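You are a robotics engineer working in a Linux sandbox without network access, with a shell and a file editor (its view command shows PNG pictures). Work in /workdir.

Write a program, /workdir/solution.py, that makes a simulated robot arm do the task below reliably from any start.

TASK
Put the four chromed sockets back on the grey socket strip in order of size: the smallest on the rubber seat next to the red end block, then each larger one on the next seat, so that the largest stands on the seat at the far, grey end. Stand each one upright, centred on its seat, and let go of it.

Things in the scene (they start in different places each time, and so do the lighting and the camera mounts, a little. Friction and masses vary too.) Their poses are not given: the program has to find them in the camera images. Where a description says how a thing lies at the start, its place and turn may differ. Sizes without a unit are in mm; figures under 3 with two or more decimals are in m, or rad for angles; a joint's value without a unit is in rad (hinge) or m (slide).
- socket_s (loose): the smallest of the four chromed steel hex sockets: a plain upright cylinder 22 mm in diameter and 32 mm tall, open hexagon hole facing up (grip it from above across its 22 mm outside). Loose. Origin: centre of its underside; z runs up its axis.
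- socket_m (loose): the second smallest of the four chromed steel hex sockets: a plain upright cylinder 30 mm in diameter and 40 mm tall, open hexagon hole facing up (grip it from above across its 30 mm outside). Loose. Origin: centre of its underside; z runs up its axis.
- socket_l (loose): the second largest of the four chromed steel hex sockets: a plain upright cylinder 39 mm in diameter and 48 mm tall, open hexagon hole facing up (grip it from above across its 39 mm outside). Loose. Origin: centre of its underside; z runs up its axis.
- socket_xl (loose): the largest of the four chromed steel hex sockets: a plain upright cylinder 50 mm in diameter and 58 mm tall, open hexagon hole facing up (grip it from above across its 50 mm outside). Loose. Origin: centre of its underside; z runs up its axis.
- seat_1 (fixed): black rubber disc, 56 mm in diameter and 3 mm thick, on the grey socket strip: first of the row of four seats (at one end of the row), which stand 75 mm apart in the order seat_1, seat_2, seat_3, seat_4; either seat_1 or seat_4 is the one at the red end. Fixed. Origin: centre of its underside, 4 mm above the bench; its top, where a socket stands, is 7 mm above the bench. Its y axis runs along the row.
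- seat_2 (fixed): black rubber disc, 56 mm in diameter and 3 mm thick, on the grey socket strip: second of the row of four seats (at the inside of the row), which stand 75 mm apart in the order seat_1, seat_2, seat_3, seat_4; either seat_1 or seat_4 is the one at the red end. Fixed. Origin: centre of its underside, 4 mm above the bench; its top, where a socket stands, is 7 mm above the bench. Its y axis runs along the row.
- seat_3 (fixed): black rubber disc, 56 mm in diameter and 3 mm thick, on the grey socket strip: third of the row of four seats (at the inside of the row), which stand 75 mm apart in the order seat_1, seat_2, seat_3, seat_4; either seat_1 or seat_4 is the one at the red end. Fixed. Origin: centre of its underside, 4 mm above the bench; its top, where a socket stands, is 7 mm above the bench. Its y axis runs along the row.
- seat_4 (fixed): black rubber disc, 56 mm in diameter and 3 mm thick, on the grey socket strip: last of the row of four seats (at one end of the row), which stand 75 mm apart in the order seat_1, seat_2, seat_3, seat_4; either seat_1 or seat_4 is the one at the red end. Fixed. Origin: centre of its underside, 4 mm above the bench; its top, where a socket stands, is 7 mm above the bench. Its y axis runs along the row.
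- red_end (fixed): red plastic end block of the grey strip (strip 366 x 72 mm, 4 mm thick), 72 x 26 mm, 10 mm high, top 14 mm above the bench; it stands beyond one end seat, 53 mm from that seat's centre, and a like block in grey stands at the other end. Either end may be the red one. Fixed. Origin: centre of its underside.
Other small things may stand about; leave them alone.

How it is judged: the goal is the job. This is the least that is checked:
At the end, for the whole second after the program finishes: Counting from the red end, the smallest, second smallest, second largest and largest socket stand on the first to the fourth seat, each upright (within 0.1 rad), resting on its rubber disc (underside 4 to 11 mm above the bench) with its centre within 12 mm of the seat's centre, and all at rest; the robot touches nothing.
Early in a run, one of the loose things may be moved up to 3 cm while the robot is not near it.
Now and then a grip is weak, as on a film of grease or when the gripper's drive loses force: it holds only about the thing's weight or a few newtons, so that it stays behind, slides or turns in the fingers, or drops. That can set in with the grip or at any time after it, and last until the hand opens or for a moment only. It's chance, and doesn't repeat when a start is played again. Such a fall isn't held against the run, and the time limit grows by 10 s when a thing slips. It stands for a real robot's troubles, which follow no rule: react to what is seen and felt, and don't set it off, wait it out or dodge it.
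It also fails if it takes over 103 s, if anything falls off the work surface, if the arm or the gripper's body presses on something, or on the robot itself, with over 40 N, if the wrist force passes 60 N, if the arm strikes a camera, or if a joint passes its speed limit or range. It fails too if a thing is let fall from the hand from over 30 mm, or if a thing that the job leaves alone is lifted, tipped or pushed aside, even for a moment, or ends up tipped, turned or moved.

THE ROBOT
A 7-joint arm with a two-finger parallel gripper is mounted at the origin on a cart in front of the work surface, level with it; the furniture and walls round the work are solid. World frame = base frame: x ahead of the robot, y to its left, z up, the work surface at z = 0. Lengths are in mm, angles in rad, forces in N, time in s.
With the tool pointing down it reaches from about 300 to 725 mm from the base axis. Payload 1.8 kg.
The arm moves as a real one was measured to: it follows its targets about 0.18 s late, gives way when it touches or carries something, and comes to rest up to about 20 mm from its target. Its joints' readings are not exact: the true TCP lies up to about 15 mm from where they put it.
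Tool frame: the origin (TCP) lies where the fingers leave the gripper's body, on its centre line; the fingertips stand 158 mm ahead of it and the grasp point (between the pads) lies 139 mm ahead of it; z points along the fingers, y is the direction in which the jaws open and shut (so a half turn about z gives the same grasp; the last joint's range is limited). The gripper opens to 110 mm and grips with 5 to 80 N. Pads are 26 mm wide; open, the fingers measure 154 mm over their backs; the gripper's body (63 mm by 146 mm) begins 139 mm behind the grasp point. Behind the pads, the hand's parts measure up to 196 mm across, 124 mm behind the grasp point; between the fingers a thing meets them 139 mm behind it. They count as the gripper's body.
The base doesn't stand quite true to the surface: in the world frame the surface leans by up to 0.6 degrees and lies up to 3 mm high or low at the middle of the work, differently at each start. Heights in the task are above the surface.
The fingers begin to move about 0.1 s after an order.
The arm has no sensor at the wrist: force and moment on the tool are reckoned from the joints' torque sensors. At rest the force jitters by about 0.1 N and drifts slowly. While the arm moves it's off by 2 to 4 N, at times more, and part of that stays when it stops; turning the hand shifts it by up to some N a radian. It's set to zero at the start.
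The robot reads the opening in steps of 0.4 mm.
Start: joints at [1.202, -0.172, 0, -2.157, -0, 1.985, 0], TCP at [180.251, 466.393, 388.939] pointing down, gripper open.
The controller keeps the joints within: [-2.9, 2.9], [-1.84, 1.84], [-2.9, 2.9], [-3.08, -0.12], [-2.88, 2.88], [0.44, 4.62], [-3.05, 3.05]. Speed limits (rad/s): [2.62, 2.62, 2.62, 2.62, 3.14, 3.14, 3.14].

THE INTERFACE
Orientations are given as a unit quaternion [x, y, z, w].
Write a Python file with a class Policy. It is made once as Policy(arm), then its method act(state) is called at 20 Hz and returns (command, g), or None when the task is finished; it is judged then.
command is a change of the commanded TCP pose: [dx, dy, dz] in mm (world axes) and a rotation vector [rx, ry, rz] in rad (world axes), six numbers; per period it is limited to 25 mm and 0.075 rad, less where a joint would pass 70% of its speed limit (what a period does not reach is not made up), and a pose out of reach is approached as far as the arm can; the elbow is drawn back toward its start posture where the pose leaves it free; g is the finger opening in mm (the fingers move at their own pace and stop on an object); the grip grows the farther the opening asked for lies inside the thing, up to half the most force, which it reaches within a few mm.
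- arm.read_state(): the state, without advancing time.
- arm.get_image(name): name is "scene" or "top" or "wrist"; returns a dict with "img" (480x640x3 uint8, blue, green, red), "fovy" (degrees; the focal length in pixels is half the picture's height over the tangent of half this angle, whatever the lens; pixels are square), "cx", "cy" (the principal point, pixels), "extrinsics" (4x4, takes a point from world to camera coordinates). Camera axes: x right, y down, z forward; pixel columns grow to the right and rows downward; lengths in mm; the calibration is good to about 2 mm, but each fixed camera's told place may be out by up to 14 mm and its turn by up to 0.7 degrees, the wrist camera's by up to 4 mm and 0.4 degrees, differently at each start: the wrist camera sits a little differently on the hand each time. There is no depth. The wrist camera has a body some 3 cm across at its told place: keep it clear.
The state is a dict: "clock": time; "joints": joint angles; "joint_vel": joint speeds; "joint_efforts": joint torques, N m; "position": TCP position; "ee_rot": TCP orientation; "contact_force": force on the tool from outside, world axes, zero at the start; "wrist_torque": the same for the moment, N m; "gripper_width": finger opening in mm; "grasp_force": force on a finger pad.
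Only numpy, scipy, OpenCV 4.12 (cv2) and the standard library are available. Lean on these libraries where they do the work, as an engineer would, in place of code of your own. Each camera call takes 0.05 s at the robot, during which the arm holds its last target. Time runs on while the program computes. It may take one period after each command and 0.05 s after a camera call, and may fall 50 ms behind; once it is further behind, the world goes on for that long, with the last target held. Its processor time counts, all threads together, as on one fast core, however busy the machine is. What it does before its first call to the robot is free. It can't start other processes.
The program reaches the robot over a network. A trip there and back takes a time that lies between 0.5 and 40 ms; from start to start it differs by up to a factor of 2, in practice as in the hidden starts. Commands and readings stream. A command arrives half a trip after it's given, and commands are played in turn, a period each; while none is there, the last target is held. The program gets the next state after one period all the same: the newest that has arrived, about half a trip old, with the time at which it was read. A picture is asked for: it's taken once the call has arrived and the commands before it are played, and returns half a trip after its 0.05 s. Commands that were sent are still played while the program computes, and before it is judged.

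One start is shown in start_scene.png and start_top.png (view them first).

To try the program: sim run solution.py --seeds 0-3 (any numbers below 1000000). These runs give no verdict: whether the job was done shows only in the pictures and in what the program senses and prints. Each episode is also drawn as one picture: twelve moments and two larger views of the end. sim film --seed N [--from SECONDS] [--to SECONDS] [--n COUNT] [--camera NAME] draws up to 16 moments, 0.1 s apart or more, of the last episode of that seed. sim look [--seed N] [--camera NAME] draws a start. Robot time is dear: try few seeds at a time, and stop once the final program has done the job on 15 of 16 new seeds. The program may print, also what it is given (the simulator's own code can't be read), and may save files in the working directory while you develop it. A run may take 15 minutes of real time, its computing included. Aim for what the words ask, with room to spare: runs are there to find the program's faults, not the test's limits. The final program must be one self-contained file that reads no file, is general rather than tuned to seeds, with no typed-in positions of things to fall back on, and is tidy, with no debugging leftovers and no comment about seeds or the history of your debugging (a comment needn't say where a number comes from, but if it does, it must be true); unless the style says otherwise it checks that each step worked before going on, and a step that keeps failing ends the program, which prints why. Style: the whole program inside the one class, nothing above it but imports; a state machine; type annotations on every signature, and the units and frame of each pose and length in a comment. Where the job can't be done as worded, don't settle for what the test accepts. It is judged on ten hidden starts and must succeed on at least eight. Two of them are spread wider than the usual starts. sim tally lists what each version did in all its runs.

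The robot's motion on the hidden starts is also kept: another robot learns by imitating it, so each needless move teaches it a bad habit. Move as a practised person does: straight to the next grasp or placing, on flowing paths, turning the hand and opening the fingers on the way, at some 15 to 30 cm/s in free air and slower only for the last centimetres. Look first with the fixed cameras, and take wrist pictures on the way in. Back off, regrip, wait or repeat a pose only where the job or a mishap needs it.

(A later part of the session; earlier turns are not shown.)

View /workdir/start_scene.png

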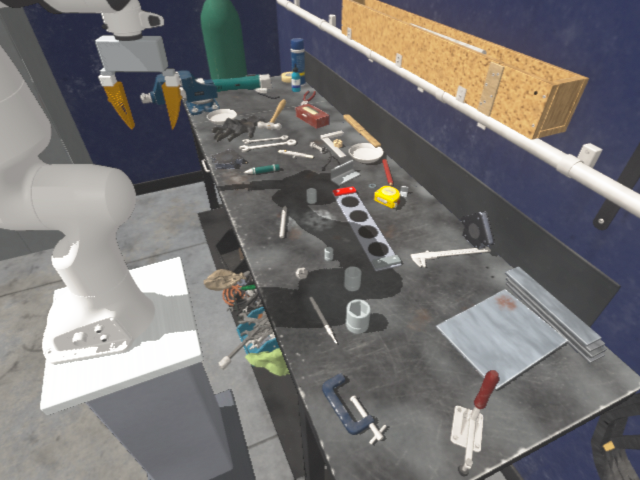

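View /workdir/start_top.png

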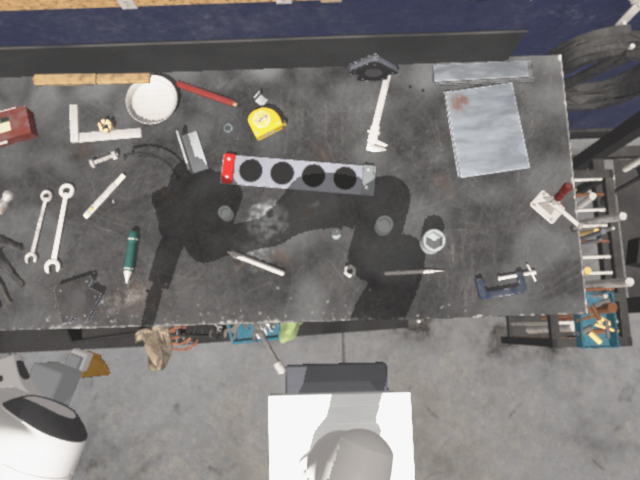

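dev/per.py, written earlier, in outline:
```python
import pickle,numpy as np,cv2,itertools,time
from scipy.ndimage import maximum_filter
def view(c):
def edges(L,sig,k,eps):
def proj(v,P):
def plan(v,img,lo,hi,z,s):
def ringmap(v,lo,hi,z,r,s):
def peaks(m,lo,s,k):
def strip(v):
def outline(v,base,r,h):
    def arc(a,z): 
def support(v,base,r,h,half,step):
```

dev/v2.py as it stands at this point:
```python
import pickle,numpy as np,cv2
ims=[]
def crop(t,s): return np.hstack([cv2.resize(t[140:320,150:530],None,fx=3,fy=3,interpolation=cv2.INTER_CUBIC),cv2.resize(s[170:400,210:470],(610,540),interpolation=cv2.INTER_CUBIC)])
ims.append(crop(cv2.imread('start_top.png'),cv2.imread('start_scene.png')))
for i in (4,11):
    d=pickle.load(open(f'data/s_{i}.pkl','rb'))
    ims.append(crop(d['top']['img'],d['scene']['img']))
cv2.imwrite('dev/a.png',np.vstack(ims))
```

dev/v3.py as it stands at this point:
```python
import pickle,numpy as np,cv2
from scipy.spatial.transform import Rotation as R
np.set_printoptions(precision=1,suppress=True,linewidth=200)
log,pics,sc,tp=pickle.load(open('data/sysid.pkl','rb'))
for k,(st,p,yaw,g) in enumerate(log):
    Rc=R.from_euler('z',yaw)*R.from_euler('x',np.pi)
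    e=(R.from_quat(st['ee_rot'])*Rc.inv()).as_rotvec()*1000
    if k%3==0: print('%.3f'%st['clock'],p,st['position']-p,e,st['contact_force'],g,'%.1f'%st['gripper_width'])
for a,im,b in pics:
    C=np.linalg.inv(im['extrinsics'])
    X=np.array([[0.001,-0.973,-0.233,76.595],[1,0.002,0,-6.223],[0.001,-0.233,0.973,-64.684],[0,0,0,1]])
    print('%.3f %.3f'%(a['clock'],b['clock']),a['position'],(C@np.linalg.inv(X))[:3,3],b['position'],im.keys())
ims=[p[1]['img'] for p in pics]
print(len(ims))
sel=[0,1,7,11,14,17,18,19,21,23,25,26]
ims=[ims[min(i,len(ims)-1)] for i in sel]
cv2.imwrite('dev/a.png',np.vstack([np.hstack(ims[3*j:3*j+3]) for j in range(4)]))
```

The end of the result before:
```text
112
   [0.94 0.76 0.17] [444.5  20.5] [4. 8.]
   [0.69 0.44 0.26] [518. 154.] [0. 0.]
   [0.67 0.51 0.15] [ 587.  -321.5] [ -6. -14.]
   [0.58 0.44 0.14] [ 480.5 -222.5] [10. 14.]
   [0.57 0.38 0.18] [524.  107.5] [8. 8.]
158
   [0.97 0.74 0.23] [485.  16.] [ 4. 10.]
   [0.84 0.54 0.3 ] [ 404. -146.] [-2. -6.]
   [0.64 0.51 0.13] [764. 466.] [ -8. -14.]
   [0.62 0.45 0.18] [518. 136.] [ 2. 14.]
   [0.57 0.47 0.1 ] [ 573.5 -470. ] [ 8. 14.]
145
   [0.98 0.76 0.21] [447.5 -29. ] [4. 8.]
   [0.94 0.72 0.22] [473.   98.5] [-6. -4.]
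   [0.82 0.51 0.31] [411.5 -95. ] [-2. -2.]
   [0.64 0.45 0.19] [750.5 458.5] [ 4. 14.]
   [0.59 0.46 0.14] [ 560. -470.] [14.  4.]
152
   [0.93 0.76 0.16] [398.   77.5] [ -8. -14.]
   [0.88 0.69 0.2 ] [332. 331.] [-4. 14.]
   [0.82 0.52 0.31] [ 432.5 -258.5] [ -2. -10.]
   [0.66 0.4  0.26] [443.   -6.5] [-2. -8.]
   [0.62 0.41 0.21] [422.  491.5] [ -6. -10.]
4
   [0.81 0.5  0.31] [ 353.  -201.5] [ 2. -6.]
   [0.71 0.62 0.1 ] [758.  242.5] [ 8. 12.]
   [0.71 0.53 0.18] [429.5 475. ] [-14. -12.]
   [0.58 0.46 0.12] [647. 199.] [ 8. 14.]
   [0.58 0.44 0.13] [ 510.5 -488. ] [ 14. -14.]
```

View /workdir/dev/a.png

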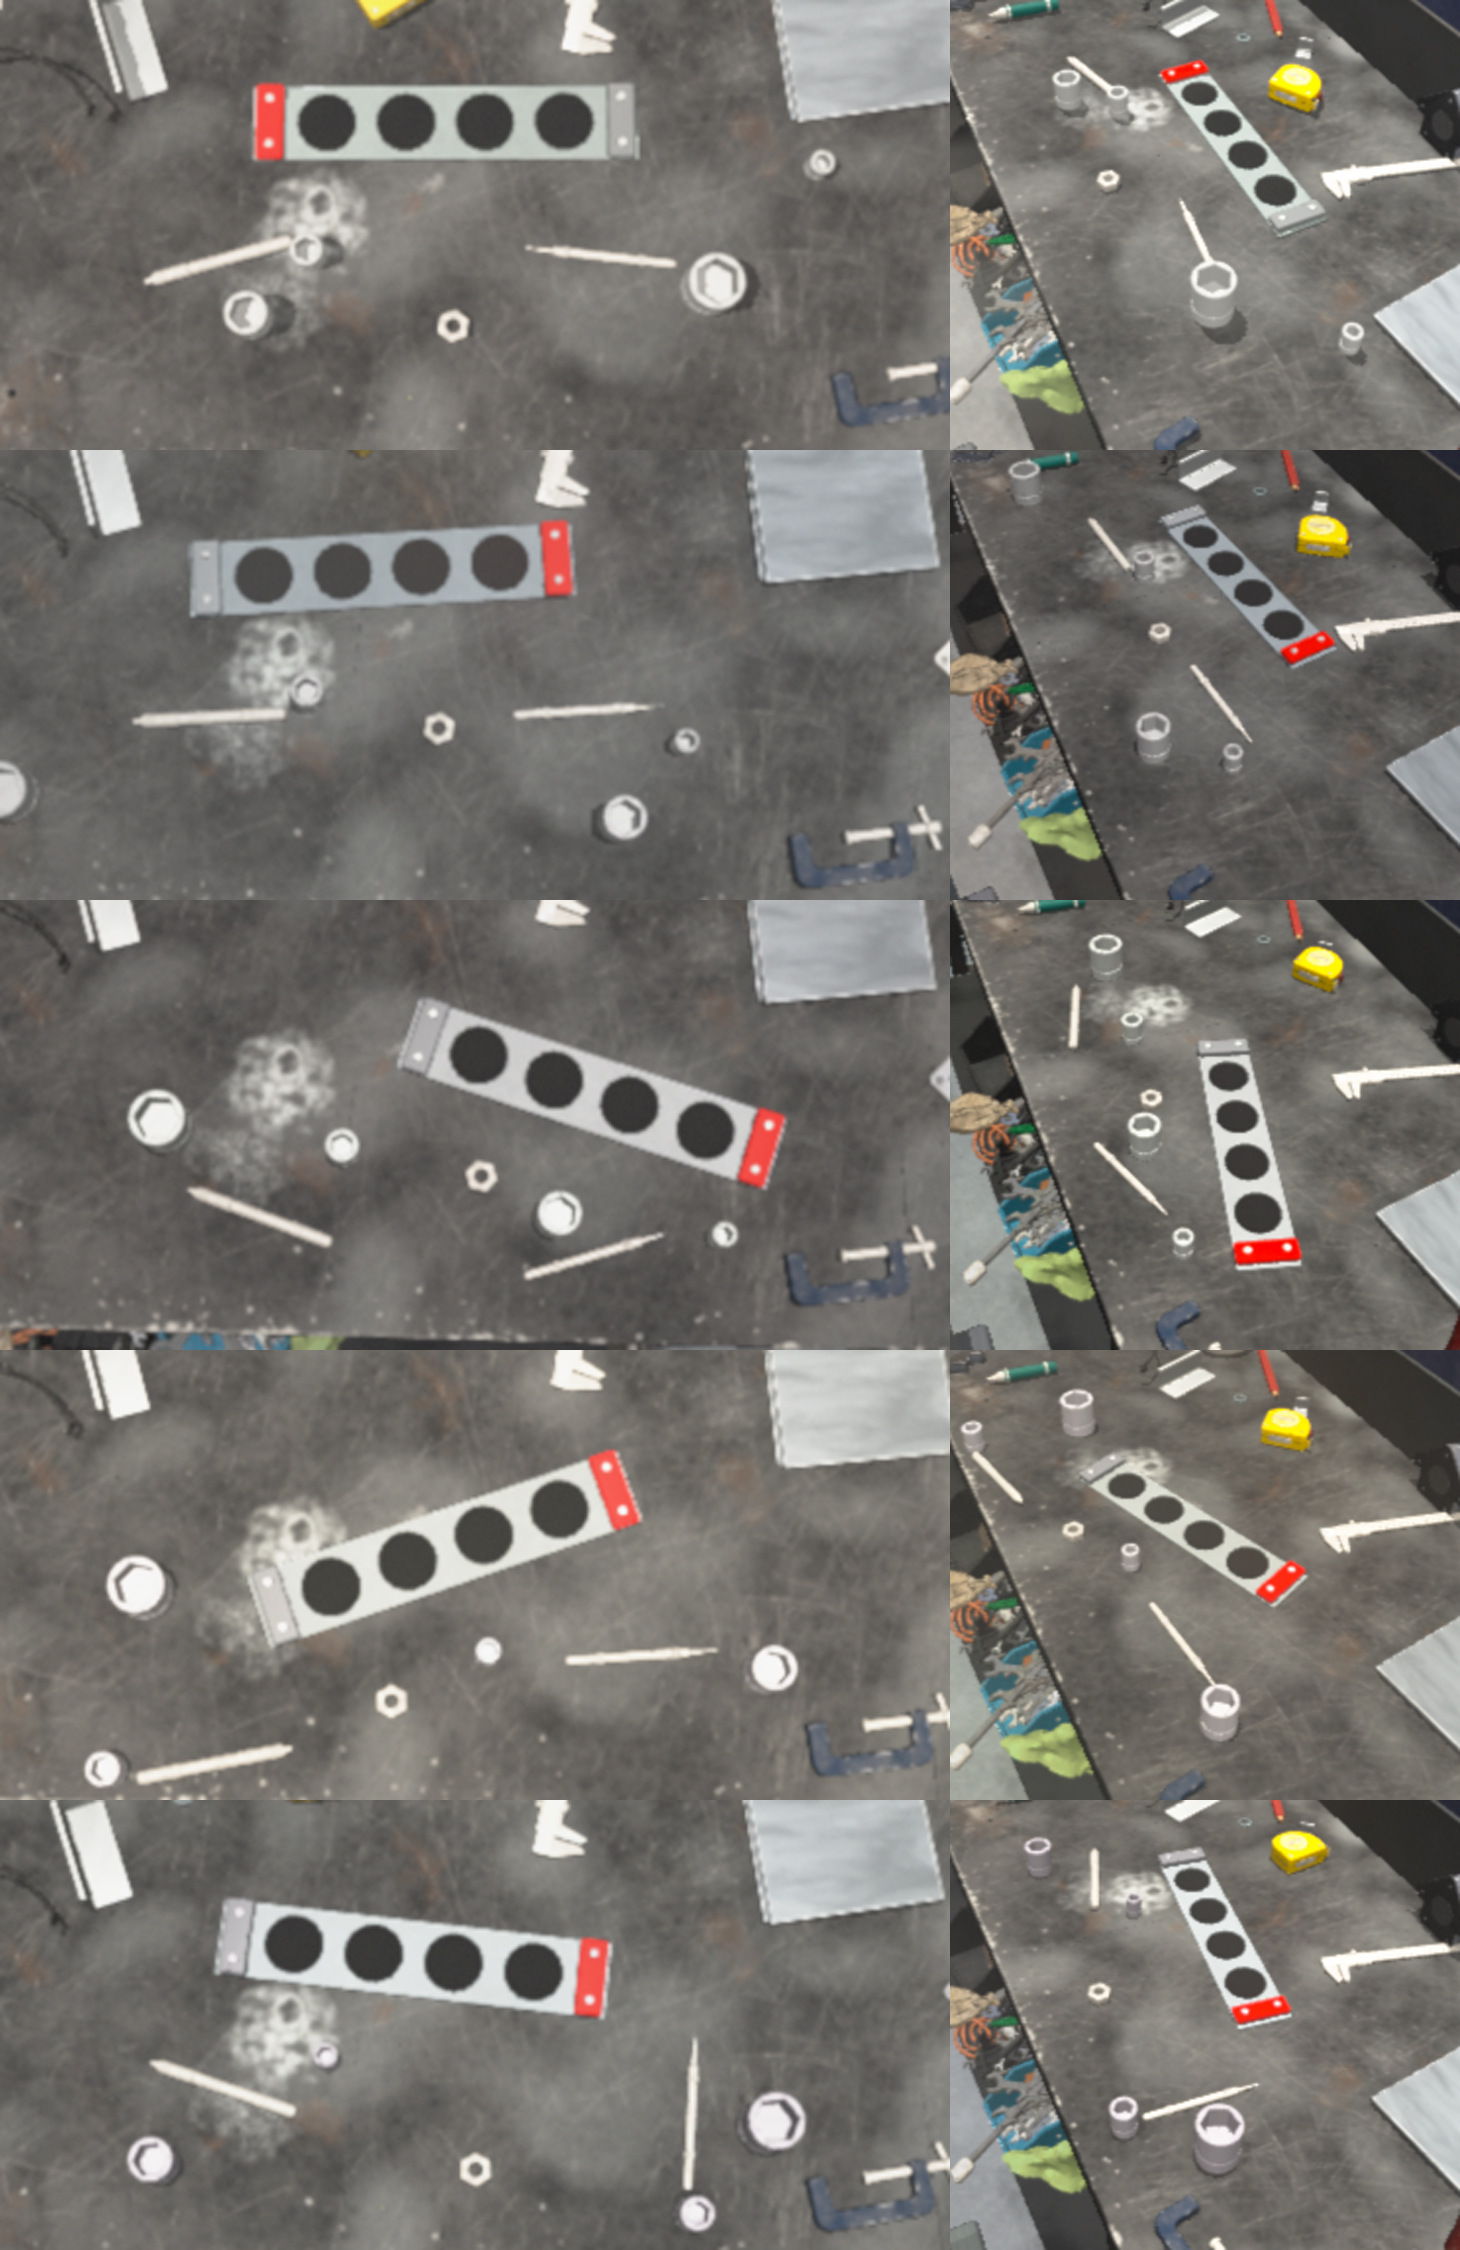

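```bash
cd /workdir; cat > dev/per2.py <<'E'
import sys;sys.path.insert(0,'dev')
from per import *
def register(T,S,c):
    s=2.5
    def tex(v):
        L=plan(v,v['log'],LO,HI,2,s);return np.clip(128+250*(cv2.GaussianBlur(L,(0,0),1)-cv2.GaussianBlur(L,(0,0),12)),0,255).astype('u1')
    a,b=tex(T),tex(S)
    p=cv2.goodFeaturesToTrack(a,200,0.01,10);q,ok,_=cv2.calcOpticalFlowPyrLK(a,b,p,None,winSize=(21,21),maxLevel=3)
    ok=ok.ravel()>0;W=lambda p:np.c_[p[ok,0]*s+LO,np.full(ok.sum(),2.)]
    f=240/np.tan(np.radians(c['fovy'])/2);K=np.array([[f,0,c['cx']],[0,f,c['cy']],[0,0,1]])
    good,rv,tv,inl=cv2.solvePnPRansac(W(p),proj(S,W(q)).astype('f8'),K,None,reprojectionError=1.0,flags=cv2.SOLVEPNP_ITERATIVE)
    E=np.eye(4);E[:3,:3]=cv2.Rodrigues(rv)[0];E[:3,3]=tv.ravel()
    S['P']=K@E[:3];e=np.linalg.inv(E)[:3,3];d=np.linalg.norm(e-S['eye']);S['eye']=e;return len(inl),d
def ring(e,r):
    n=int(r)+3;y,x=np.mgrid[-n:n+1,-n:n+1];d=np.hypot(x,y)+1e-6
    w=np.clip(1-abs(d-r),0,1);w/=w.sum()
    return cv2.filter2D(e[...,0],-1,(-w*x/d).astype('f4'))+cv2.filter2D(e[...,1],-1,(-w*y/d).astype('f4'))
def feats(d):
    T=view(d['top']);S=view(d['scene']);reg=register(T,S,d['scene']);C=[];s=1.5
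    for r,h in zip(RAD,HT):
        et,es=[edges(plan(v,v['log'],LO,HI,h,s),0.7,7,0.025) for v in (T,S)]
        k=np.ones((3,3),'u1')
        M=[ring(et,(r-.5)/s),-ring(et,.68*r/s),np.maximum(-ring(et,.42*r/s),0),cv2.dilate(ring(es,r/s),k),cv2.dilate(-ring(es,.68*r/s),k)]
        c,m=peaks(M[0]+.5*M[3],LO,s,14);L=[]
        for p in c:
            if np.linalg.norm(p)>780: continue
            j,i=((p-LO)/s).round().astype(int)
            bb,w=support(S,np.r_[p,0],r,h,4,1);L.append((p,np.array([x[i,j] for x in M]+[w]),bb[:2]-p))
        C.append(L)
    return T,reg,C
if __name__=='__main__':
    np.set_printoptions(precision=2,suppress=True);ims=[];out=[]
    Wt=np.array([1,.3,-1,.5,.3,1.5])
    for i in list(range(16))+list(range(99,160)):
        d=pickle.load(open(f'data/s_{i}.pkl','rb'));t=time.process_time();T,reg,C=feats(d);t=time.process_time()-t
        C=[sorted(c,key=lambda x:-x[1]@Wt) for c in C]
        best=max((cmb for cmb in itertools.product(*[c[:4] for c in C]) if all(np.linalg.norm(x[0]-y[0])>25 for x,y in itertools.combinations(cmb,2))),key=lambda c:sum(x[1]@Wt for x in c))
        o=[]
        for k in range(4):
            alt=([c for c in C[k] if all(np.linalg.norm(c[0]-b[0])>25 for b in best)]+[(0,np.zeros(6))])[0]
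            a,b=best[k][1]@Wt,alt[1]@Wt
            o.append('%.2f (%.2f) %s%s'%(a,b,best[k][2],' !! %s %s'%(best[k][1],alt[1]) if a-b<.5 else ''))
        print(i,'%.2fs %d %.0f'%(t,*reg),*o,sep='|');out.append((i,[b[0] for b in best]))
        row=[plan(T,T['img'],b[0]-40,b[0]+40.01,h,1) for b,h in zip(best,HT)]
        im=np.hstack(row+[np.zeros((80,10,3),'u1')]);cv2.putText(im,str(i),(0,12),0,.45,(0,255,255));ims.append(im)
    ims+=[0*im]*3;pickle.dump(dict(out),open('data/truth.pkl','wb'))
    cv2.imwrite('dev/a.png',np.vstack([np.hstack(ims[5*j:5*j+5]) for j in range(16)]))
E
python3 dev/per2.py
```

View /workdir/dev/a.png

```text
0|0.56s 59 23|1.36 (0.74) [1. 4.]|1.81 (0.60) [ 0. -1.]|1.82 (0.59) [1. 4.]|2.06 (0.62) [ 2. -2.]
1|0.40s 69 20|1.81 (0.66) [1. 2.]|2.04 (0.62) [ 0. -1.]|2.33 (0.75) [-1. -2.]|1.89 (0.59) [2. 4.]
2|0.40s 53 10|1.18 (0.72) [-1. -4.] !! [ 0.5   0.11  0.    0.29 -0.02  0.34] [ 0.37 -0.16  0.    0.3  -0.1   0.18]|1.71 (0.93) [-2. -4.]|1.96 (0.58) [-2. -1.]|1.79 (0.46) [-2. -4.]
3|0.40s 76 29|1.44 (0.64) [ 1. -1.]|1.77 (0.59) [0. 1.]|1.96 (0.64) [0. 0.]|2.08 (0.57) [1. 0.]
4|0.40s 69 21|0.88 (0.70) [2. 4.] !! [ 0.42 -0.11  0.    0.41 -0.21  0.23] [ 0.43 -0.1   0.    0.47 -0.27  0.1 ]|2.08 (0.55) [1. 2.]|1.91 (0.70) [1. 1.]|2.08 (0.65) [1. 1.]
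5|0.41s 86 13|1.50 (0.70) [-1.  1.]|1.70 (0.77) [-1. -1.]|1.84 (0.64) [-1. -2.]|2.03 (0.51) [-1. -2.]
6|0.39s 87 16|1.53 (0.78) [0. 1.]|2.03 (0.45) [-1. -2.]|1.96 (0.68) [-1. -2.]|1.87 (0.69) [0. 0.]
7|0.41s 60 13|1.45 (0.72) [ 0. -3.]|1.68 (0.68) [ 1. -3.]|1.73 (0.73) [-1. -3.]|1.93 (0.64) [-4. -4.]
8|0.40s 65 21|1.65 (0.63) [1. 2.]|1.77 (0.58) [0. 0.]|1.83 (0.79) [1. 3.]|2.06 (0.49) [3. 1.]
9|0.39s 62 35|1.41 (0.80) [ 1. -1.]|1.79 (0.71) [ 1. -1.]|2.10 (0.82) [2. 0.]|2.11 (0.50) [1. 1.]
10|0.39s 98 13|1.58 (0.79) [2. 1.]|1.68 (0.65) [0. 0.]|2.19 (0.80) [0. 1.]|2.07 (0.52) [0. 0.]
11|0.38s 80 9|1.52 (0.82) [1. 1.]|1.80 (0.65) [ 0. -3.]|1.76 (0.61) [ 1. -2.]|2.13 (0.66) [ 1. -3.]
12|0.39s 68 14|1.63 (0.89) [ 0. -1.]|1.72 (0.62) [1. 0.]|2.00 (0.71) [1. 0.]|1.70 (0.60) [1. 0.]
13|0.39s 63 34|1.40 (0.80) [2. 4.]|1.65 (0.59) [2. 4.]|2.25 (0.72) [ 1. -1.]|2.01 (0.55) [2. 0.]
14|0.40s 60 27|1.75 (0.89) [ 2. -1.]|1.92 (0.70) [ 0. -1.]|1.83 (0.81) [ 1. -1.]|2.04 (0.61) [1. 0.]
15|0.40s 79 24|1.34 (0.70) [-2.  0.]|2.00 (0.61) [-1. -1.]|2.02 (0.70) [-1.  0.]|2.00 (0.71) [0. 1.]
99|0.40s 79 13|1.09 (0.73) [ 4. -3.] !! [ 0.53 -0.26  0.09  0.36 -0.18  0.4 ] [ 0.42 -0.11  0.    0.45 -0.15  0.11]|1.62 (0.64) [1. 1.]|1.71 (0.65) [-1. -3.]|2.03 (0.53) [ 0. -2.]
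100|0.38s 54 34|1.48 (0.77) [-1. -4.]|1.74 (0.94) [-1. -1.]|1.75 (0.55) [-3. -4.]|1.81 (0.51) [-2. -3.]
101|0.38s 74 29|1.54 (0.71) [-2. -1.]|1.88 (0.62) [-1.  2.]|1.87 (0.65) [-3.  0.]|1.85 (0.56) [-3.  1.]
102|0.37s 93 33|1.73 (0.91) [-1.  0.]|1.83 (0.67) [-1.  1.]|1.99 (0.56) [-1. -1.]|1.94 (0.55) [0. 2.]
103|0.37s 51 26|1.08 (0.64) [-1. -4.] !! [ 0.56 -0.01  0.36  0.41  0.13  0.42] [ 0.37 -0.23  0.    0.29 -0.11  0.15]|1.70 (0.58) [-1.  3.]|1.65 (0.47) [0. 3.]|1.77 (0.55) [ 0. -1.]
104|0.37s 56 16|1.81 (0.78) [ 0. -3.]|1.76 (0.57) [-2. -4.]|1.72 (0.65) [ 0. -2.]|2.06 (0.63) [-1.  2.]
105|0.37s 60 10|1.61 (0.61) [-1. -1.]|1.82 (0.56) [-1. -1.]|2.06 (0.62) [-1.  1.]|1.80 (0.51) [-1.  2.]
106|0.38s 88 14|1.01 (0.65) [2. 3.] !! [0.54 0.27 0.49 0.62 0.11 0.36] [ 0.4  -0.15  0.    0.42 -0.1   0.08]|1.63 (0.43) [2. 2.]|1.87 (0.70) [ 0. -1.]|2.27 (0.50) [ 0. -2.]
107|0.38s 78 2|1.47 (0.56) [-2. -1.]|1.89 (0.63) [-1. -2.]|1.92 (0.57) [-2. -2.]|2.23 (0.48) [-1. -3.]
108|0.38s 57 22|1.66 (0.74) [1. 1.]|2.11 (0.68) [2. 2.]|1.83 (0.72) [-1. -4.]|1.94 (0.52) [ 0. -2.]
109|0.38s 65 15|1.11 (0.60) [-1. -4.]|1.80 (0.47) [0. 2.]|2.18 (0.76) [0. 2.]|1.78 (0.49) [-2. -4.]
110|0.39s 63 31|1.26 (0.71) [-3. -2.]|1.58 (0.61) [-1. -4.]|1.91 (0.65) [-3. -3.]|1.94 (0.81) [-3. -4.]
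111|0.40s 81 20|1.19 (0.85) [0. 2.] !! [ 0.54  0.18  0.37  0.55 -0.01  0.46] [ 0.38 -0.14  0.    0.38 -0.05  0.22]|1.65 (0.66) [0. 0.]|2.11 (0.70) [-2. -2.]|2.03 (0.51) [-2. -2.]
112|0.40s 76 14|1.76 (0.73) [-2. -2.]|1.33 (0.69) [ 0. -3.]|1.92 (0.59) [ 0. -1.]|2.00 (0.66) [ 0. -2.]
113|0.39s 41 24|1.53 (0.73) [-1.  2.]|1.73 (0.56) [-1.  3.]|1.85 (0.57) [-1.  2.]|2.04 (0.81) [0. 1.]
114|0.40s 69 21|1.30 (0.59) [-1.  1.]|1.70 (0.71) [-1. -3.]|1.95 (0.55) [ 0. -3.]|1.77 (0.52) [-1. -3.]
115|0.38s 69 24|1.65 (0.57) [-3. -2.]|1.64 (0.54) [-2. -2.]|1.63 (0.68) [-4. -4.]|2.08 (0.52) [-2.  1.]
116|0.40s 46 18|1.85 (0.73) [0. 0.]|2.18 (0.87) [1. 0.]|1.86 (0.73) [0. 3.]|2.18 (0.54) [ 2. -3.]
117|0.38s 79 29|0.87 (0.75) [-1.  0.] !! [0.48 0.24 0.42 0.48 0.07 0.32] [ 0.47 -0.3   0.03  0.19  0.13  0.18]|1.73 (0.63) [0. 1.]|1.92 (0.74) [-2. -4.]|1.84 (0.77) [-1. -2.]
118|0.39s 67 14|1.51 (0.67) [-1.  2.]|1.90 (0.90) [0. 0.]|1.79 (0.54) [ 0. -2.]|1.92 (0.56) [-1. -3.]
119|0.40s 69 9|1.61 (0.62) [-1.  2.]|1.78 (0.57) [-1.  3.]|1.99 (0.53) [0. 2.]|2.05 (0.59) [0. 0.]
120|0.41s 62 13|1.70 (0.67) [-1. -2.]|2.12 (0.50) [0. 1.]|1.68 (0.75) [ 0. -2.]|1.75 (0.60) [1. 1.]
121|0.40s 82 8|1.45 (0.66) [-1. -1.]|1.37 (0.58) [-1.  0.]|2.17 (0.67) [-1. -2.]|1.97 (0.59) [-2. -2.]
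122|0.41s 79 15|1.67 (0.66) [0. 0.]|1.73 (0.55) [0. 3.]|1.70 (0.57) [1. 1.]|2.15 (0.58) [-2. -1.]
123|0.41s 57 7|1.36 (0.82) [-2. -3.]|1.77 (0.65) [-1.  0.]|1.86 (0.76) [0. 0.]|2.14 (0.51) [-2. -3.]
124|0.42s 60 16|1.62 (0.78) [-1. -2.]|1.84 (0.54) [0. 1.]|1.97 (0.71) [-2. -1.]|1.76 (0.49) [0. 1.]
125|0.41s 83 16|1.67 (0.64) [-1. -3.]|1.59 (0.90) [-2. -3.]|1.93 (0.55) [ 0. -3.]|1.99 (0.53) [-1. -3.]
126|0.42s 85 22|1.66 (0.70) [-1. -2.]|1.79 (0.81) [-1. -2.]|1.99 (0.58) [-2. -4.]|2.06 (0.48) [1. 1.]
127|0.42s 79 18|1.79 (0.80) [-1. -1.]|2.04 (0.58) [-2. -2.]|2.02 (0.71) [-1.  1.]|2.13 (0.64) [-1. -2.]
128|0.42s 80 13|1.37 (0.73) [-2. -1.]|2.07 (0.51) [-2. -1.]|1.86 (0.64) [0. 1.]|1.84 (0.62) [0. 0.]
129|0.41s 62 9|1.54 (0.66) [-1. -3.]|2.01 (0.64) [-1. -3.]|1.58 (0.76) [ 1. -4.]|2.30 (0.54) [-1. -1.]
130|0.42s 65 35|1.68 (0.72) [-1. -3.]|1.87 (0.59) [-1. -2.]|2.07 (0.68) [-2. -3.]|2.05 (0.61) [-2. -3.]
131|0.40s 66 24|0.95 (0.79) [-1. -4.] !! [0.58 0.14 0.55 0.54 0.23 0.36] [ 0.4  -0.16  0.    0.44 -0.14  0.17]|1.52 (0.62) [-1. -1.]|1.66 (0.71) [ 1. -4.]|1.93 (0.60) [ 1. -3.]
132|0.40s 75 33|1.38 (0.63) [-1. -2.]|1.84 (0.64) [ 0. -1.]|1.88 (0.76) [-1.  0.]|2.18 (0.51) [-3. -2.]
133|0.39s 57 17|1.56 (0.61) [0. 2.]|1.19 (0.67) [-1. -4.]|2.25 (0.87) [0. 2.]|1.70 (0.62) [-3. -4.]
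134|0.38s 63 18|1.65 (0.63) [-1. -2.]|1.90 (0.62) [0. 2.]|1.65 (0.71) [-1.  4.]|2.16 (0.78) [-1. -2.]
135|0.39s 89 24|1.65 (0.67) [ 0. -1.]|1.61 (0.74) [-1. -2.]|1.96 (0.54) [ 0. -1.]|2.10 (0.43) [-1.  1.]
136|0.40s 69 10|1.53 (0.72) [-3.  0.]|1.86 (0.53) [-2. -2.]|1.92 (0.69) [0. 1.]|1.71 (0.50) [-1. -1.]
137|0.39s 70 17|1.71 (0.79) [ 1. -1.]|1.61 (0.75) [-1. -2.]|1.95 (0.69) [-1. -1.]|1.72 (0.49) [0. 0.]
138|0.39s 48 12|1.73 (0.84) [ 0. -2.]|1.41 (0.56) [ 1. -2.]|2.05 (0.79) [-3. -2.]|1.41 (0.69) [-3. -4.]
139|0.37s 74 23|1.80 (0.67) [1. 0.]|1.59 (0.54) [1. 0.]|1.85 (0.58) [-2.  0.]|1.96 (0.48) [ 1. -1.]
140|0.38s 108 22|1.46 (0.74) [1. 0.]|1.92 (0.91) [1. 2.]|2.14 (0.77) [-1. -3.]|2.26 (0.70) [-1. -2.]
141|0.38s 81 16|1.19 (0.78) [-1.  0.] !! [0.55 0.24 0.45 0.58 0.04 0.47] [ 0.43 -0.24  0.    0.29 -0.04  0.2 ]|1.92 (0.95) [-2. -1.]|1.64 (0.79) [-2.  1.]|2.26 (0.59) [-3. -1.]
142|0.39s 46 18|1.28 (0.69) [-2. -3.]|1.43 (0.59) [-1.  1.]|1.68 (0.39) [-2.  2.]|1.67 (0.46) [-2. -4.]
143|0.39s 84 22|1.55 (0.76) [-3. -2.]|1.60 (0.61) [-1. -2.]|2.11 (0.59) [-2.  0.]|2.12 (0.58) [0. 0.]
144|0.38s 65 24|1.63 (0.89) [ 0. -3.]|1.78 (0.72) [-1. -3.]|2.08 (0.59) [-1.  0.]|2.08 (0.54) [-1. -2.]
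145|0.39s 58 21|1.58 (0.82) [-2. -1.]|1.15 (0.90) [0. 1.] !! [0.69 0.07 0.   0.19 0.23 0.18] [ 0.09  0.01  0.    0.69 -0.15  0.34]|1.71 (0.78) [-3. -4.]|1.38 (0.49) [2. 0.]
146|0.39s 91 7|1.25 (0.80) [-1. -2.] !! [0.61 0.32 0.68 0.72 0.43 0.49] [ 0.42 -0.12  0.    0.38 -0.07  0.17]|1.45 (0.62) [0. 0.]|1.59 (0.75) [-2. -3.]|2.13 (0.59) [-2. -2.]
147|0.38s 86 10|1.49 (0.69) [0. 0.]|1.97 (0.62) [0. 0.]|2.21 (0.68) [ 0. -1.]|1.83 (0.64) [0. 0.]
148|0.38s 70 28|1.22 (0.74) [ 0. -1.] !! [0.7  0.18 0.55 0.69 0.38 0.38] [ 0.37 -0.23  0.    0.26  0.    0.2 ]|1.66 (0.61) [1. 1.]|2.01 (0.67) [0. 0.]|1.96 (0.71) [0. 0.]
149|0.39s 56 27|1.37 (0.82) [2. 2.]|1.80 (0.66) [-1. -1.]|2.18 (0.76) [-2.  0.]|1.95 (0.59) [1. 0.]
150|0.39s 67 12|1.84 (0.74) [-1. -2.]|1.76 (0.64) [1. 1.]|1.91 (0.61) [-1. -2.]|1.91 (0.57) [ 0. -1.]
151|0.39s 77 13|1.34 (0.60) [1. 1.]|1.74 (0.68) [1. 2.]|1.88 (0.72) [0. 1.]|1.89 (0.49) [1. 1.]
152|0.39s 66 38|1.77 (0.65) [-1. -1.]|1.55 (0.47) [-1. -4.]|2.14 (0.75) [1. 2.]|1.74 (0.50) [-3. -4.]
153|0.39s 73 11|1.70 (0.62) [0. 0.]|1.89 (0.56) [ 1. -2.]|2.18 (0.81) [ 0. -1.]|1.96 (0.72) [0. 1.]
154|0.38s 89 32|1.36 (0.73) [-1.  0.]|1.88 (0.60) [-1. -1.]|2.02 (0.76) [-1. -1.]|1.83 (0.65) [1. 1.]
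155|0.38s 56 29|1.48 (0.68) [ 1. -1.]|1.77 (0.61) [2. 1.]|1.81 (0.61) [-1. -2.]|2.01 (0.48) [-1. -2.]
156|0.37s 69 17|1.30 (0.73) [-2. -1.]|1.65 (0.55) [0. 1.]|2.05 (0.72) [0. 2.]|2.11 (0.61) [-1.  0.]
157|0.37s 98 19|1.54 (0.78) [ 0. -1.]|1.65 (0.58) [2. 3.]|1.92 (0.68) [1. 3.]|2.18 (0.52) [ 1. -2.]
158|0.38s 73 28|1.67 (0.65) [1. 1.]|1.09 (0.64) [1. 3.] !! [0.45 0.16 0.   0.4  0.54 0.16] [ 0.29 -0.16  0.    0.36 -0.16  0.18]|2.17 (0.67) [1. 1.]|1.87 (0.63) [1. 2.]
159|0.42s 53 23|1.54 (0.60) [ 3. -1.]|1.48 (0.65) [ 3. -4.]|1.79 (0.68) [1. 1.]|2.03 (0.59) [4. 0.]
```

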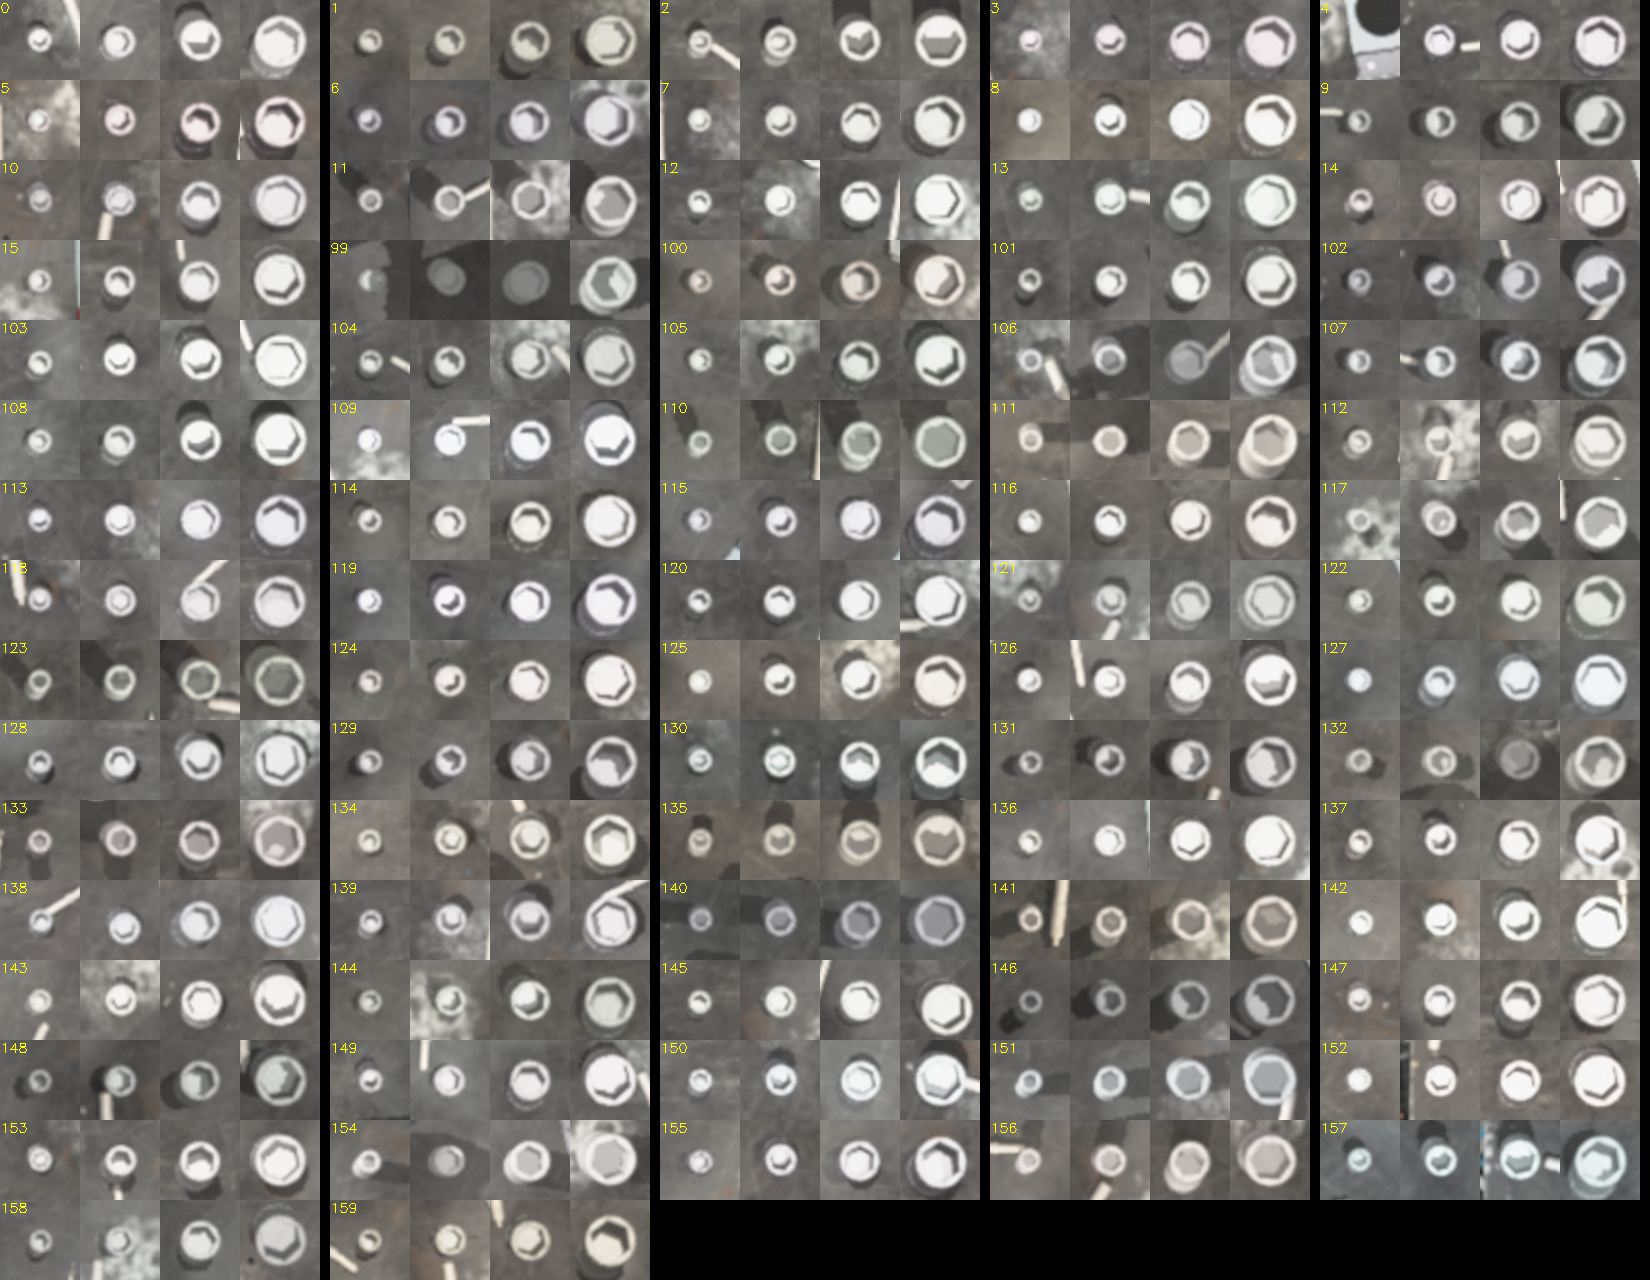

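```bash
cd /workdir; cat > dev/wr.py <<'E'
import sys;sys.path.insert(0,'dev')
from per2 import *
from scipy.optimize import least_squares
np.set_printoptions(precision=1,suppress=True,linewidth=200)
def fingers(img):
    b,g,r=cv2.split(img.astype('f4'))
    m=((r-b>0.45*r)&(g>0.5*r)&(r>40)).astype('u1');return cv2.dilate(m,np.ones((5,5),'u1'))
def fit(v,c,r,sign,zs=15.):
    a=np.linspace(0,2*np.pi,72,endpoint=False);n=np.c_[np.cos(a),np.sin(a),0*a];c0=c.copy()
    for span in (3.,1.5):
        d=np.linspace(-span,span,25)
        P=c+n[:,None]*(r+d)[None,:,None];uv=proj(v,P)
        L=cv2.remap(v['log'],uv,None,cv2.INTER_CUBIC);bad=cv2.remap(v['fin'],uv,None,cv2.INTER_NEAREST,borderValue=1).any(1)
        G=-sign*np.gradient(cv2.GaussianBlur(L,(7,1),0),d,axis=1);k=G.argmax(1);g=G.max(1)
        ok=~bad&(g>.06)&(k>0)&(k<24)
        if ok.sum()<15: return None
        ray=P[np.arange(72),k][ok]-v['eye']
        def res(x):
            q=v['eye']+ray*((x[2]-v['eye'][2])/ray[:,2:]);return np.r_[np.linalg.norm(q-x,axis=1)-r,(x[2]-c0[2])/zs*.3]
        s=least_squares(res,c,loss='cauchy',f_scale=.25);c=s.x
    return c,(abs(s.fun[:-1])<.4).sum()/72,(~bad).mean()
log,pics,sc,tp=pickle.load(open('data/sysid.pkl','rb'))
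truth=pickle.load(open('data/truth.pkl','rb'))[1];print(truth)
st,_=strip(view(pickle.load(open('data/s_1.pkl','rb'))['top']));print(st)
items=[(np.r_[p,h],r,1,'sock%d'%r) for p,r,h in zip(truth,RAD,HT)]+[(np.r_[p,7],28,-1,'seat%d'%k) for k,p in enumerate(st)]
for c,r,sg,name in items:
  for i,(a,im,b) in enumerate(pics):
    if i in(2,3,4,5,11,12,13,20,21,22,31,32): continue
    v=view(im);v['fin']=fingers(im['img']);u=proj(v,c)
    if not(30<u[0]<610 and 30<u[1]<400): continue
    lo=c[:2]-60;e=edges(plan(v,v['log'],lo,lo+120,c[2],1),.7,7,.025);m=sg*ring(e,r)
    p,q=peaks(m[25:-25,25:-25],lo+25,1,2);o=fit(v,np.r_[p[0],c[2]],r,sg)
    print(name,i,v['eye'],u,'%.2f %.2f'%(q[0],q[1]),o and (o[0]-[0,0,c[2]],round(o[1],2),round(o[2],2)))
E
python3 dev/wr.py | sed 's/np.float64//g'
```

```text
[array([443. ,  11.5]), array([ 492.5, -143. ]), array([ 525.5, -350. ]), array([464., 217.])]
[[ 626.    70. ]
 [ 628.    -5. ]
 [ 629.9  -79.9]
 [ 631.9 -154.9]]
sock11 0 [507.9 247.1 357.9] [571.  311.7] 0.75 0.32 (array([459.8,  -5. ,  10.6]), (1.0), (1.0))
sock11 6 [530.9 213.2 313.9] [563.3 339.4] 0.28 0.24 (array([454.6, -13.5,   3. ]), (0.51), (1.0))
sock11 7 [535.1 145.8 313.7] [486.9 306. ] 0.30 0.23 (array([449.4, -28.2, -16.2]), (0.51), (1.0))
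sock11 8 [535.1  72.7 314.9] [396.7 280.7] 0.36 0.23 (array([450.7, -25.9, -15.8]), (0.4), (1.0))
sock11 9 [534.3  19.1 315.3] [325.6 273.1] 0.26 0.22 (array([446.6, -29.4, -29.9]), (0.38), (0.9))
sock11 10 [534.    6.1 315.2] [308.4 272.6] 0.29 0.25 None
sock11 14 [533.8   6.7 315.3] [307.  272.4] 0.25 0.25 None
sock11 15 [541.9   6.6 320.7] [305.3 286.9] 0.27 0.24 None
sock11 16 [585.8   6.3 324.7] [304.5 354.7] 0.25 0.23 (array([447.6,  10.3,  17.7]), (0.21), (0.81))
sock11 23 [630.5 -76.  318.5] [587.7 303.4] 0.19 0.18 (array([474.7,   1.2,  31. ]), (0.26), (1.0))
sock11 24 [630.3 -77.6 317.9] [587.7 303.4] 0.24 0.18 (array([472.5,   1.7,  22.5]), (0.28), (1.0))
sock11 25 [ 633.5 -109.7  315.9] [562.3 365.8] 0.23 0.23 None
sock15 9 [534.3  19.1 315.3] [578.5 201.2] 0.49 0.17 (array([ 506. , -165.2,    6.2]), (0.64), (0.67))
sock15 10 [534.    6.1 315.2] [559.5 196.1] 0.76 0.17 (array([ 506. , -164.4,    7.7]), (0.96), (1.0))
sock15 14 [533.8   6.7 315.3] [557.4 196.2] 0.76 0.18 (array([ 506.1, -164.5,    7.8]), (0.97), (1.0))
sock15 15 [541.9   6.6 320.7] [549.  213.9] 0.77 0.19 (array([ 506.2, -164.4,    8.3]), (0.93), (1.0))
sock15 16 [585.8   6.3 324.7] [536.7 288.4] 0.73 0.21 (array([ 506.3, -165.7,    7.4]), (0.94), (1.0))
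sock15 17 [639.1   6.3 321.5] [529.2 364.3] 0.71 0.26 (array([ 506.8, -166.2,    8. ]), (0.93), (1.0))
sock15 23 [630.5 -76.  318.5] [571.6  45.4] 0.47 0.23 (array([ 512.8, -168. ,    9.2]), (0.18), (0.35))
sock15 24 [630.3 -77.6 317.9] [571.3  45.2] 0.47 0.22 (array([ 500.1, -175.7,  -19.5]), (0.21), (0.38))
sock15 25 [ 633.5 -109.7  315.9] [563.4 122.9] 0.78 0.28 (array([ 510.1, -168.5,    6.4]), (0.86), (1.0))
sock15 26 [ 625.1 -175.8  312.8] [492.2 259.3] 0.76 0.26 (array([ 507.9, -168.8,    4.5]), (0.86), (1.0))
sock15 27 [ 607.4 -249.6  314.7] [370.2 364.2] 0.53 0.40 (array([ 506.1, -169.1,    4.6]), (0.65), (0.71))
sock19 27 [ 607.4 -249.6  314.7] [532.4  55.3] 0.46 0.33 (array([ 539.7, -376.2,    9.1]), (0.38), (0.42))
sock19 28 [ 587.  -314.5  315. ] [428.9 162.2] 0.76 0.15 (array([ 537.6, -376.7,    8.8]), (0.93), (1.0))
sock19 29 [ 566.7 -355.8  316.5] [346.7 194.5] 0.78 0.18 (array([ 535.9, -377. ,    7.8]), (0.93), (1.0))
sock19 30 [ 562.1 -366.9  319.1] [325.1 202. ] 0.78 0.21 (array([ 535.5, -377.2,    7.7]), (0.99), (1.0))
sock25 0 [507.9 247.1 357.9] [331.6 209.9] 0.76 0.20 (array([480.5, 197.6,   5.7]), (0.93), (1.0))
sock25 1 [512.8 249.4 307.6] [335.7 231.6] 0.75 0.22 (array([479.9, 198.4,   5.3]), (0.93), (1.0))
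sock25 6 [530.9 213.2 313.9] [273.8 247.9] 0.69 0.17 (array([479.8, 197.7,   5.1]), (0.96), (1.0))
sock25 7 [535.1 145.8 313.7] [169.7 235.4] 0.75 0.22 (array([479.2, 197.1,   4.2]), (0.93), (1.0))
sock25 8 [535.1  72.7 314.9] [ 58.9 237. ] 0.82 0.20 (array([478.6, 196.6,   3.3]), (0.97), (1.0))
seat0 0 [507.9 247.1 357.9] [591.7  51.7] 0.40 0.11 (array([646.2,  45.7,   0.3]), (0.35), (0.4))
seat0 6 [530.9 213.2 313.9] [564.   43.5] 0.37 0.11 (array([643.9,  49. ,   5.3]), (0.42), (0.44))
seat0 16 [585.8   6.3 324.7] [213.7  84.9] 0.82 0.11 (array([642.4,  47.1,   0.1]), (0.93), (1.0))
seat0 17 [639.1   6.3 321.5] [215.1 166.6] 0.83 0.13 (array([641.8,  46.2,  -0.4]), (0.97), (1.0))
seat0 18 [679.8   6.3 320.2] [216.6 224.8] 0.80 0.11 (array([641.2,  45.5,  -1.2]), (0.99), (1.0))
seat0 19 [694.    6.3 317.8] [216.7 244.6] 0.83 0.15 (array([641. ,  45.3,  -0.9]), (0.99), (1.0))
seat0 23 [630.5 -76.  318.5] [307.1 343.3] 0.32 0.15 (array([646.4,  45. ,   3.8]), (0.33), (0.33))
seat0 24 [630.3 -77.6 317.9] [307.1 343.8] 0.46 0.20 (array([646.9,  46.6,  -1.8]), (0.54), (0.54))
seat0 25 [ 633.5 -109.7  315.9] [288.1 382.5] 0.56 0.14 (array([646.1,  46.5,  -1.4]), (0.65), (0.67))
seat1 16 [585.8   6.3 324.7] [326.2  81. ] 0.80 0.07 (array([644.3, -28.5,   2.4]), (0.92), (1.0))
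seat1 17 [639.1   6.3 321.5] [324.6 162.7] 0.81 0.07 (array([643.9, -29.6,   1.3]), (0.89), (1.0))
seat1 18 [679.8   6.3 320.2] [323.6 220.8] 0.78 0.15 (array([643.5, -30.3,   1.4]), (0.94), (1.0))
seat1 19 [694.    6.3 317.8] [323.4 240.5] 0.82 0.16 (array([643.3, -30.6,   1.1]), (1.0), (1.0))
seat1 23 [630.5 -76.  318.5] [313.7 245.3] 0.82 0.15 (array([649.1, -29.7,   0.3]), (0.97), (1.0))
seat1 24 [630.3 -77.6 317.9] [313.4 245.9] 0.83 0.15 (array([649. , -29.8,   0.7]), (0.9), (1.0))
seat1 25 [ 633.5 -109.7  315.9] [301.  289.1] 0.78 0.13 (array([648.2, -29.5,  -0.5]), (0.9), (0.93))
seat1 26 [ 625.1 -175.8  312.8] [229.8 357.5] 0.28 0.13 None
seat1 27 [ 607.4 -249.6  314.7] [116.6 396.2] 0.31 0.14 (array([643.5, -31.2,   2.5]), (0.36), (0.36))
seat2 16 [585.8   6.3 324.7] [438.5  77.2] 0.73 0.09 (array([ 646.3, -103.5,    5. ]), (0.82), (0.99))
seat2 17 [639.1   6.3 321.5] [433.8 158.9] 0.74 0.08 (array([ 646.1, -104.7,    4.1]), (0.92), (1.0))
seat2 18 [679.8   6.3 320.2] [430.1 216.9] 0.73 0.08 (array([ 645.9, -105.4,    4.3]), (0.81), (1.0))
seat2 19 [694.    6.3 317.8] [429.7 236.5] 0.74 0.07 (array([ 645.8, -105.7,    4.2]), (0.92), (1.0))
seat2 23 [630.5 -76.  318.5] [321.1 136.4] 0.77 0.09 (array([ 651.2, -105.6,    2.6]), (0.89), (1.0))
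seat2 24 [630.3 -77.6 317.9] [320.5 137. ] 0.78 0.09 (array([ 651.1, -105.6,    2.9]), (0.85), (1.0))
seat2 25 [ 633.5 -109.7  315.9] [315.4 185.3] 0.75 0.08 (array([ 650.3, -105.5,    2.1]), (0.85), (1.0))
seat2 26 [ 625.1 -175.8  312.8] [258.7 265. ] 0.82 0.13 (array([ 648.7, -104.7,    0.4]), (0.93), (1.0))
seat2 27 [ 607.4 -249.6  314.7] [160.  317.5] 0.68 0.12 (array([ 646.6, -103.9,   -1. ]), (0.78), (0.78))
seat2 28 [ 587.  -314.5  315. ] [ 45.8 325.6] 0.85 0.09 (array([ 644.4, -103.8,   -1.7]), (0.93), (1.0))
seat3 16 [585.8   6.3 324.7] [550.8  73.3] 0.53 0.09 (array([ 648.3, -177.6,    7.4]), (0.58), (0.78))
seat3 17 [639.1   6.3 321.5] [542.6 155. ] 0.61 0.08 (array([ 648.3, -178.9,    7.3]), (0.78), (1.0))
seat3 18 [679.8   6.3 320.2] [536.2 212.9] 0.59 0.09 (array([ 648.3, -179.7,    7.2]), (0.68), (1.0))
seat3 19 [694.    6.3 317.8] [535.4 232.5] 0.60 0.08 (array([ 648.2, -180. ,    7.1]), (0.72), (1.0))
seat3 25 [ 633.5 -109.7  315.9] [331.5  69.3] 0.48 0.10 (array([ 652.4, -181. ,    3.8]), (0.47), (0.62))
seat3 26 [ 625.1 -175.8  312.8] [290.9 162.1] 0.80 0.11 (array([ 650.9, -180.6,    2.3]), (0.89), (1.0))
seat3 27 [ 607.4 -249.6  314.7] [207.8 231.1] 0.84 0.14 (array([ 648.9, -179.9,    0.3]), (0.92), (1.0))
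seat3 28 [ 587.  -314.5  315. ] [107.1 252.9] 0.82 0.08 (array([ 646.9, -179.1,   -1.3]), (0.94), (1.0))
```

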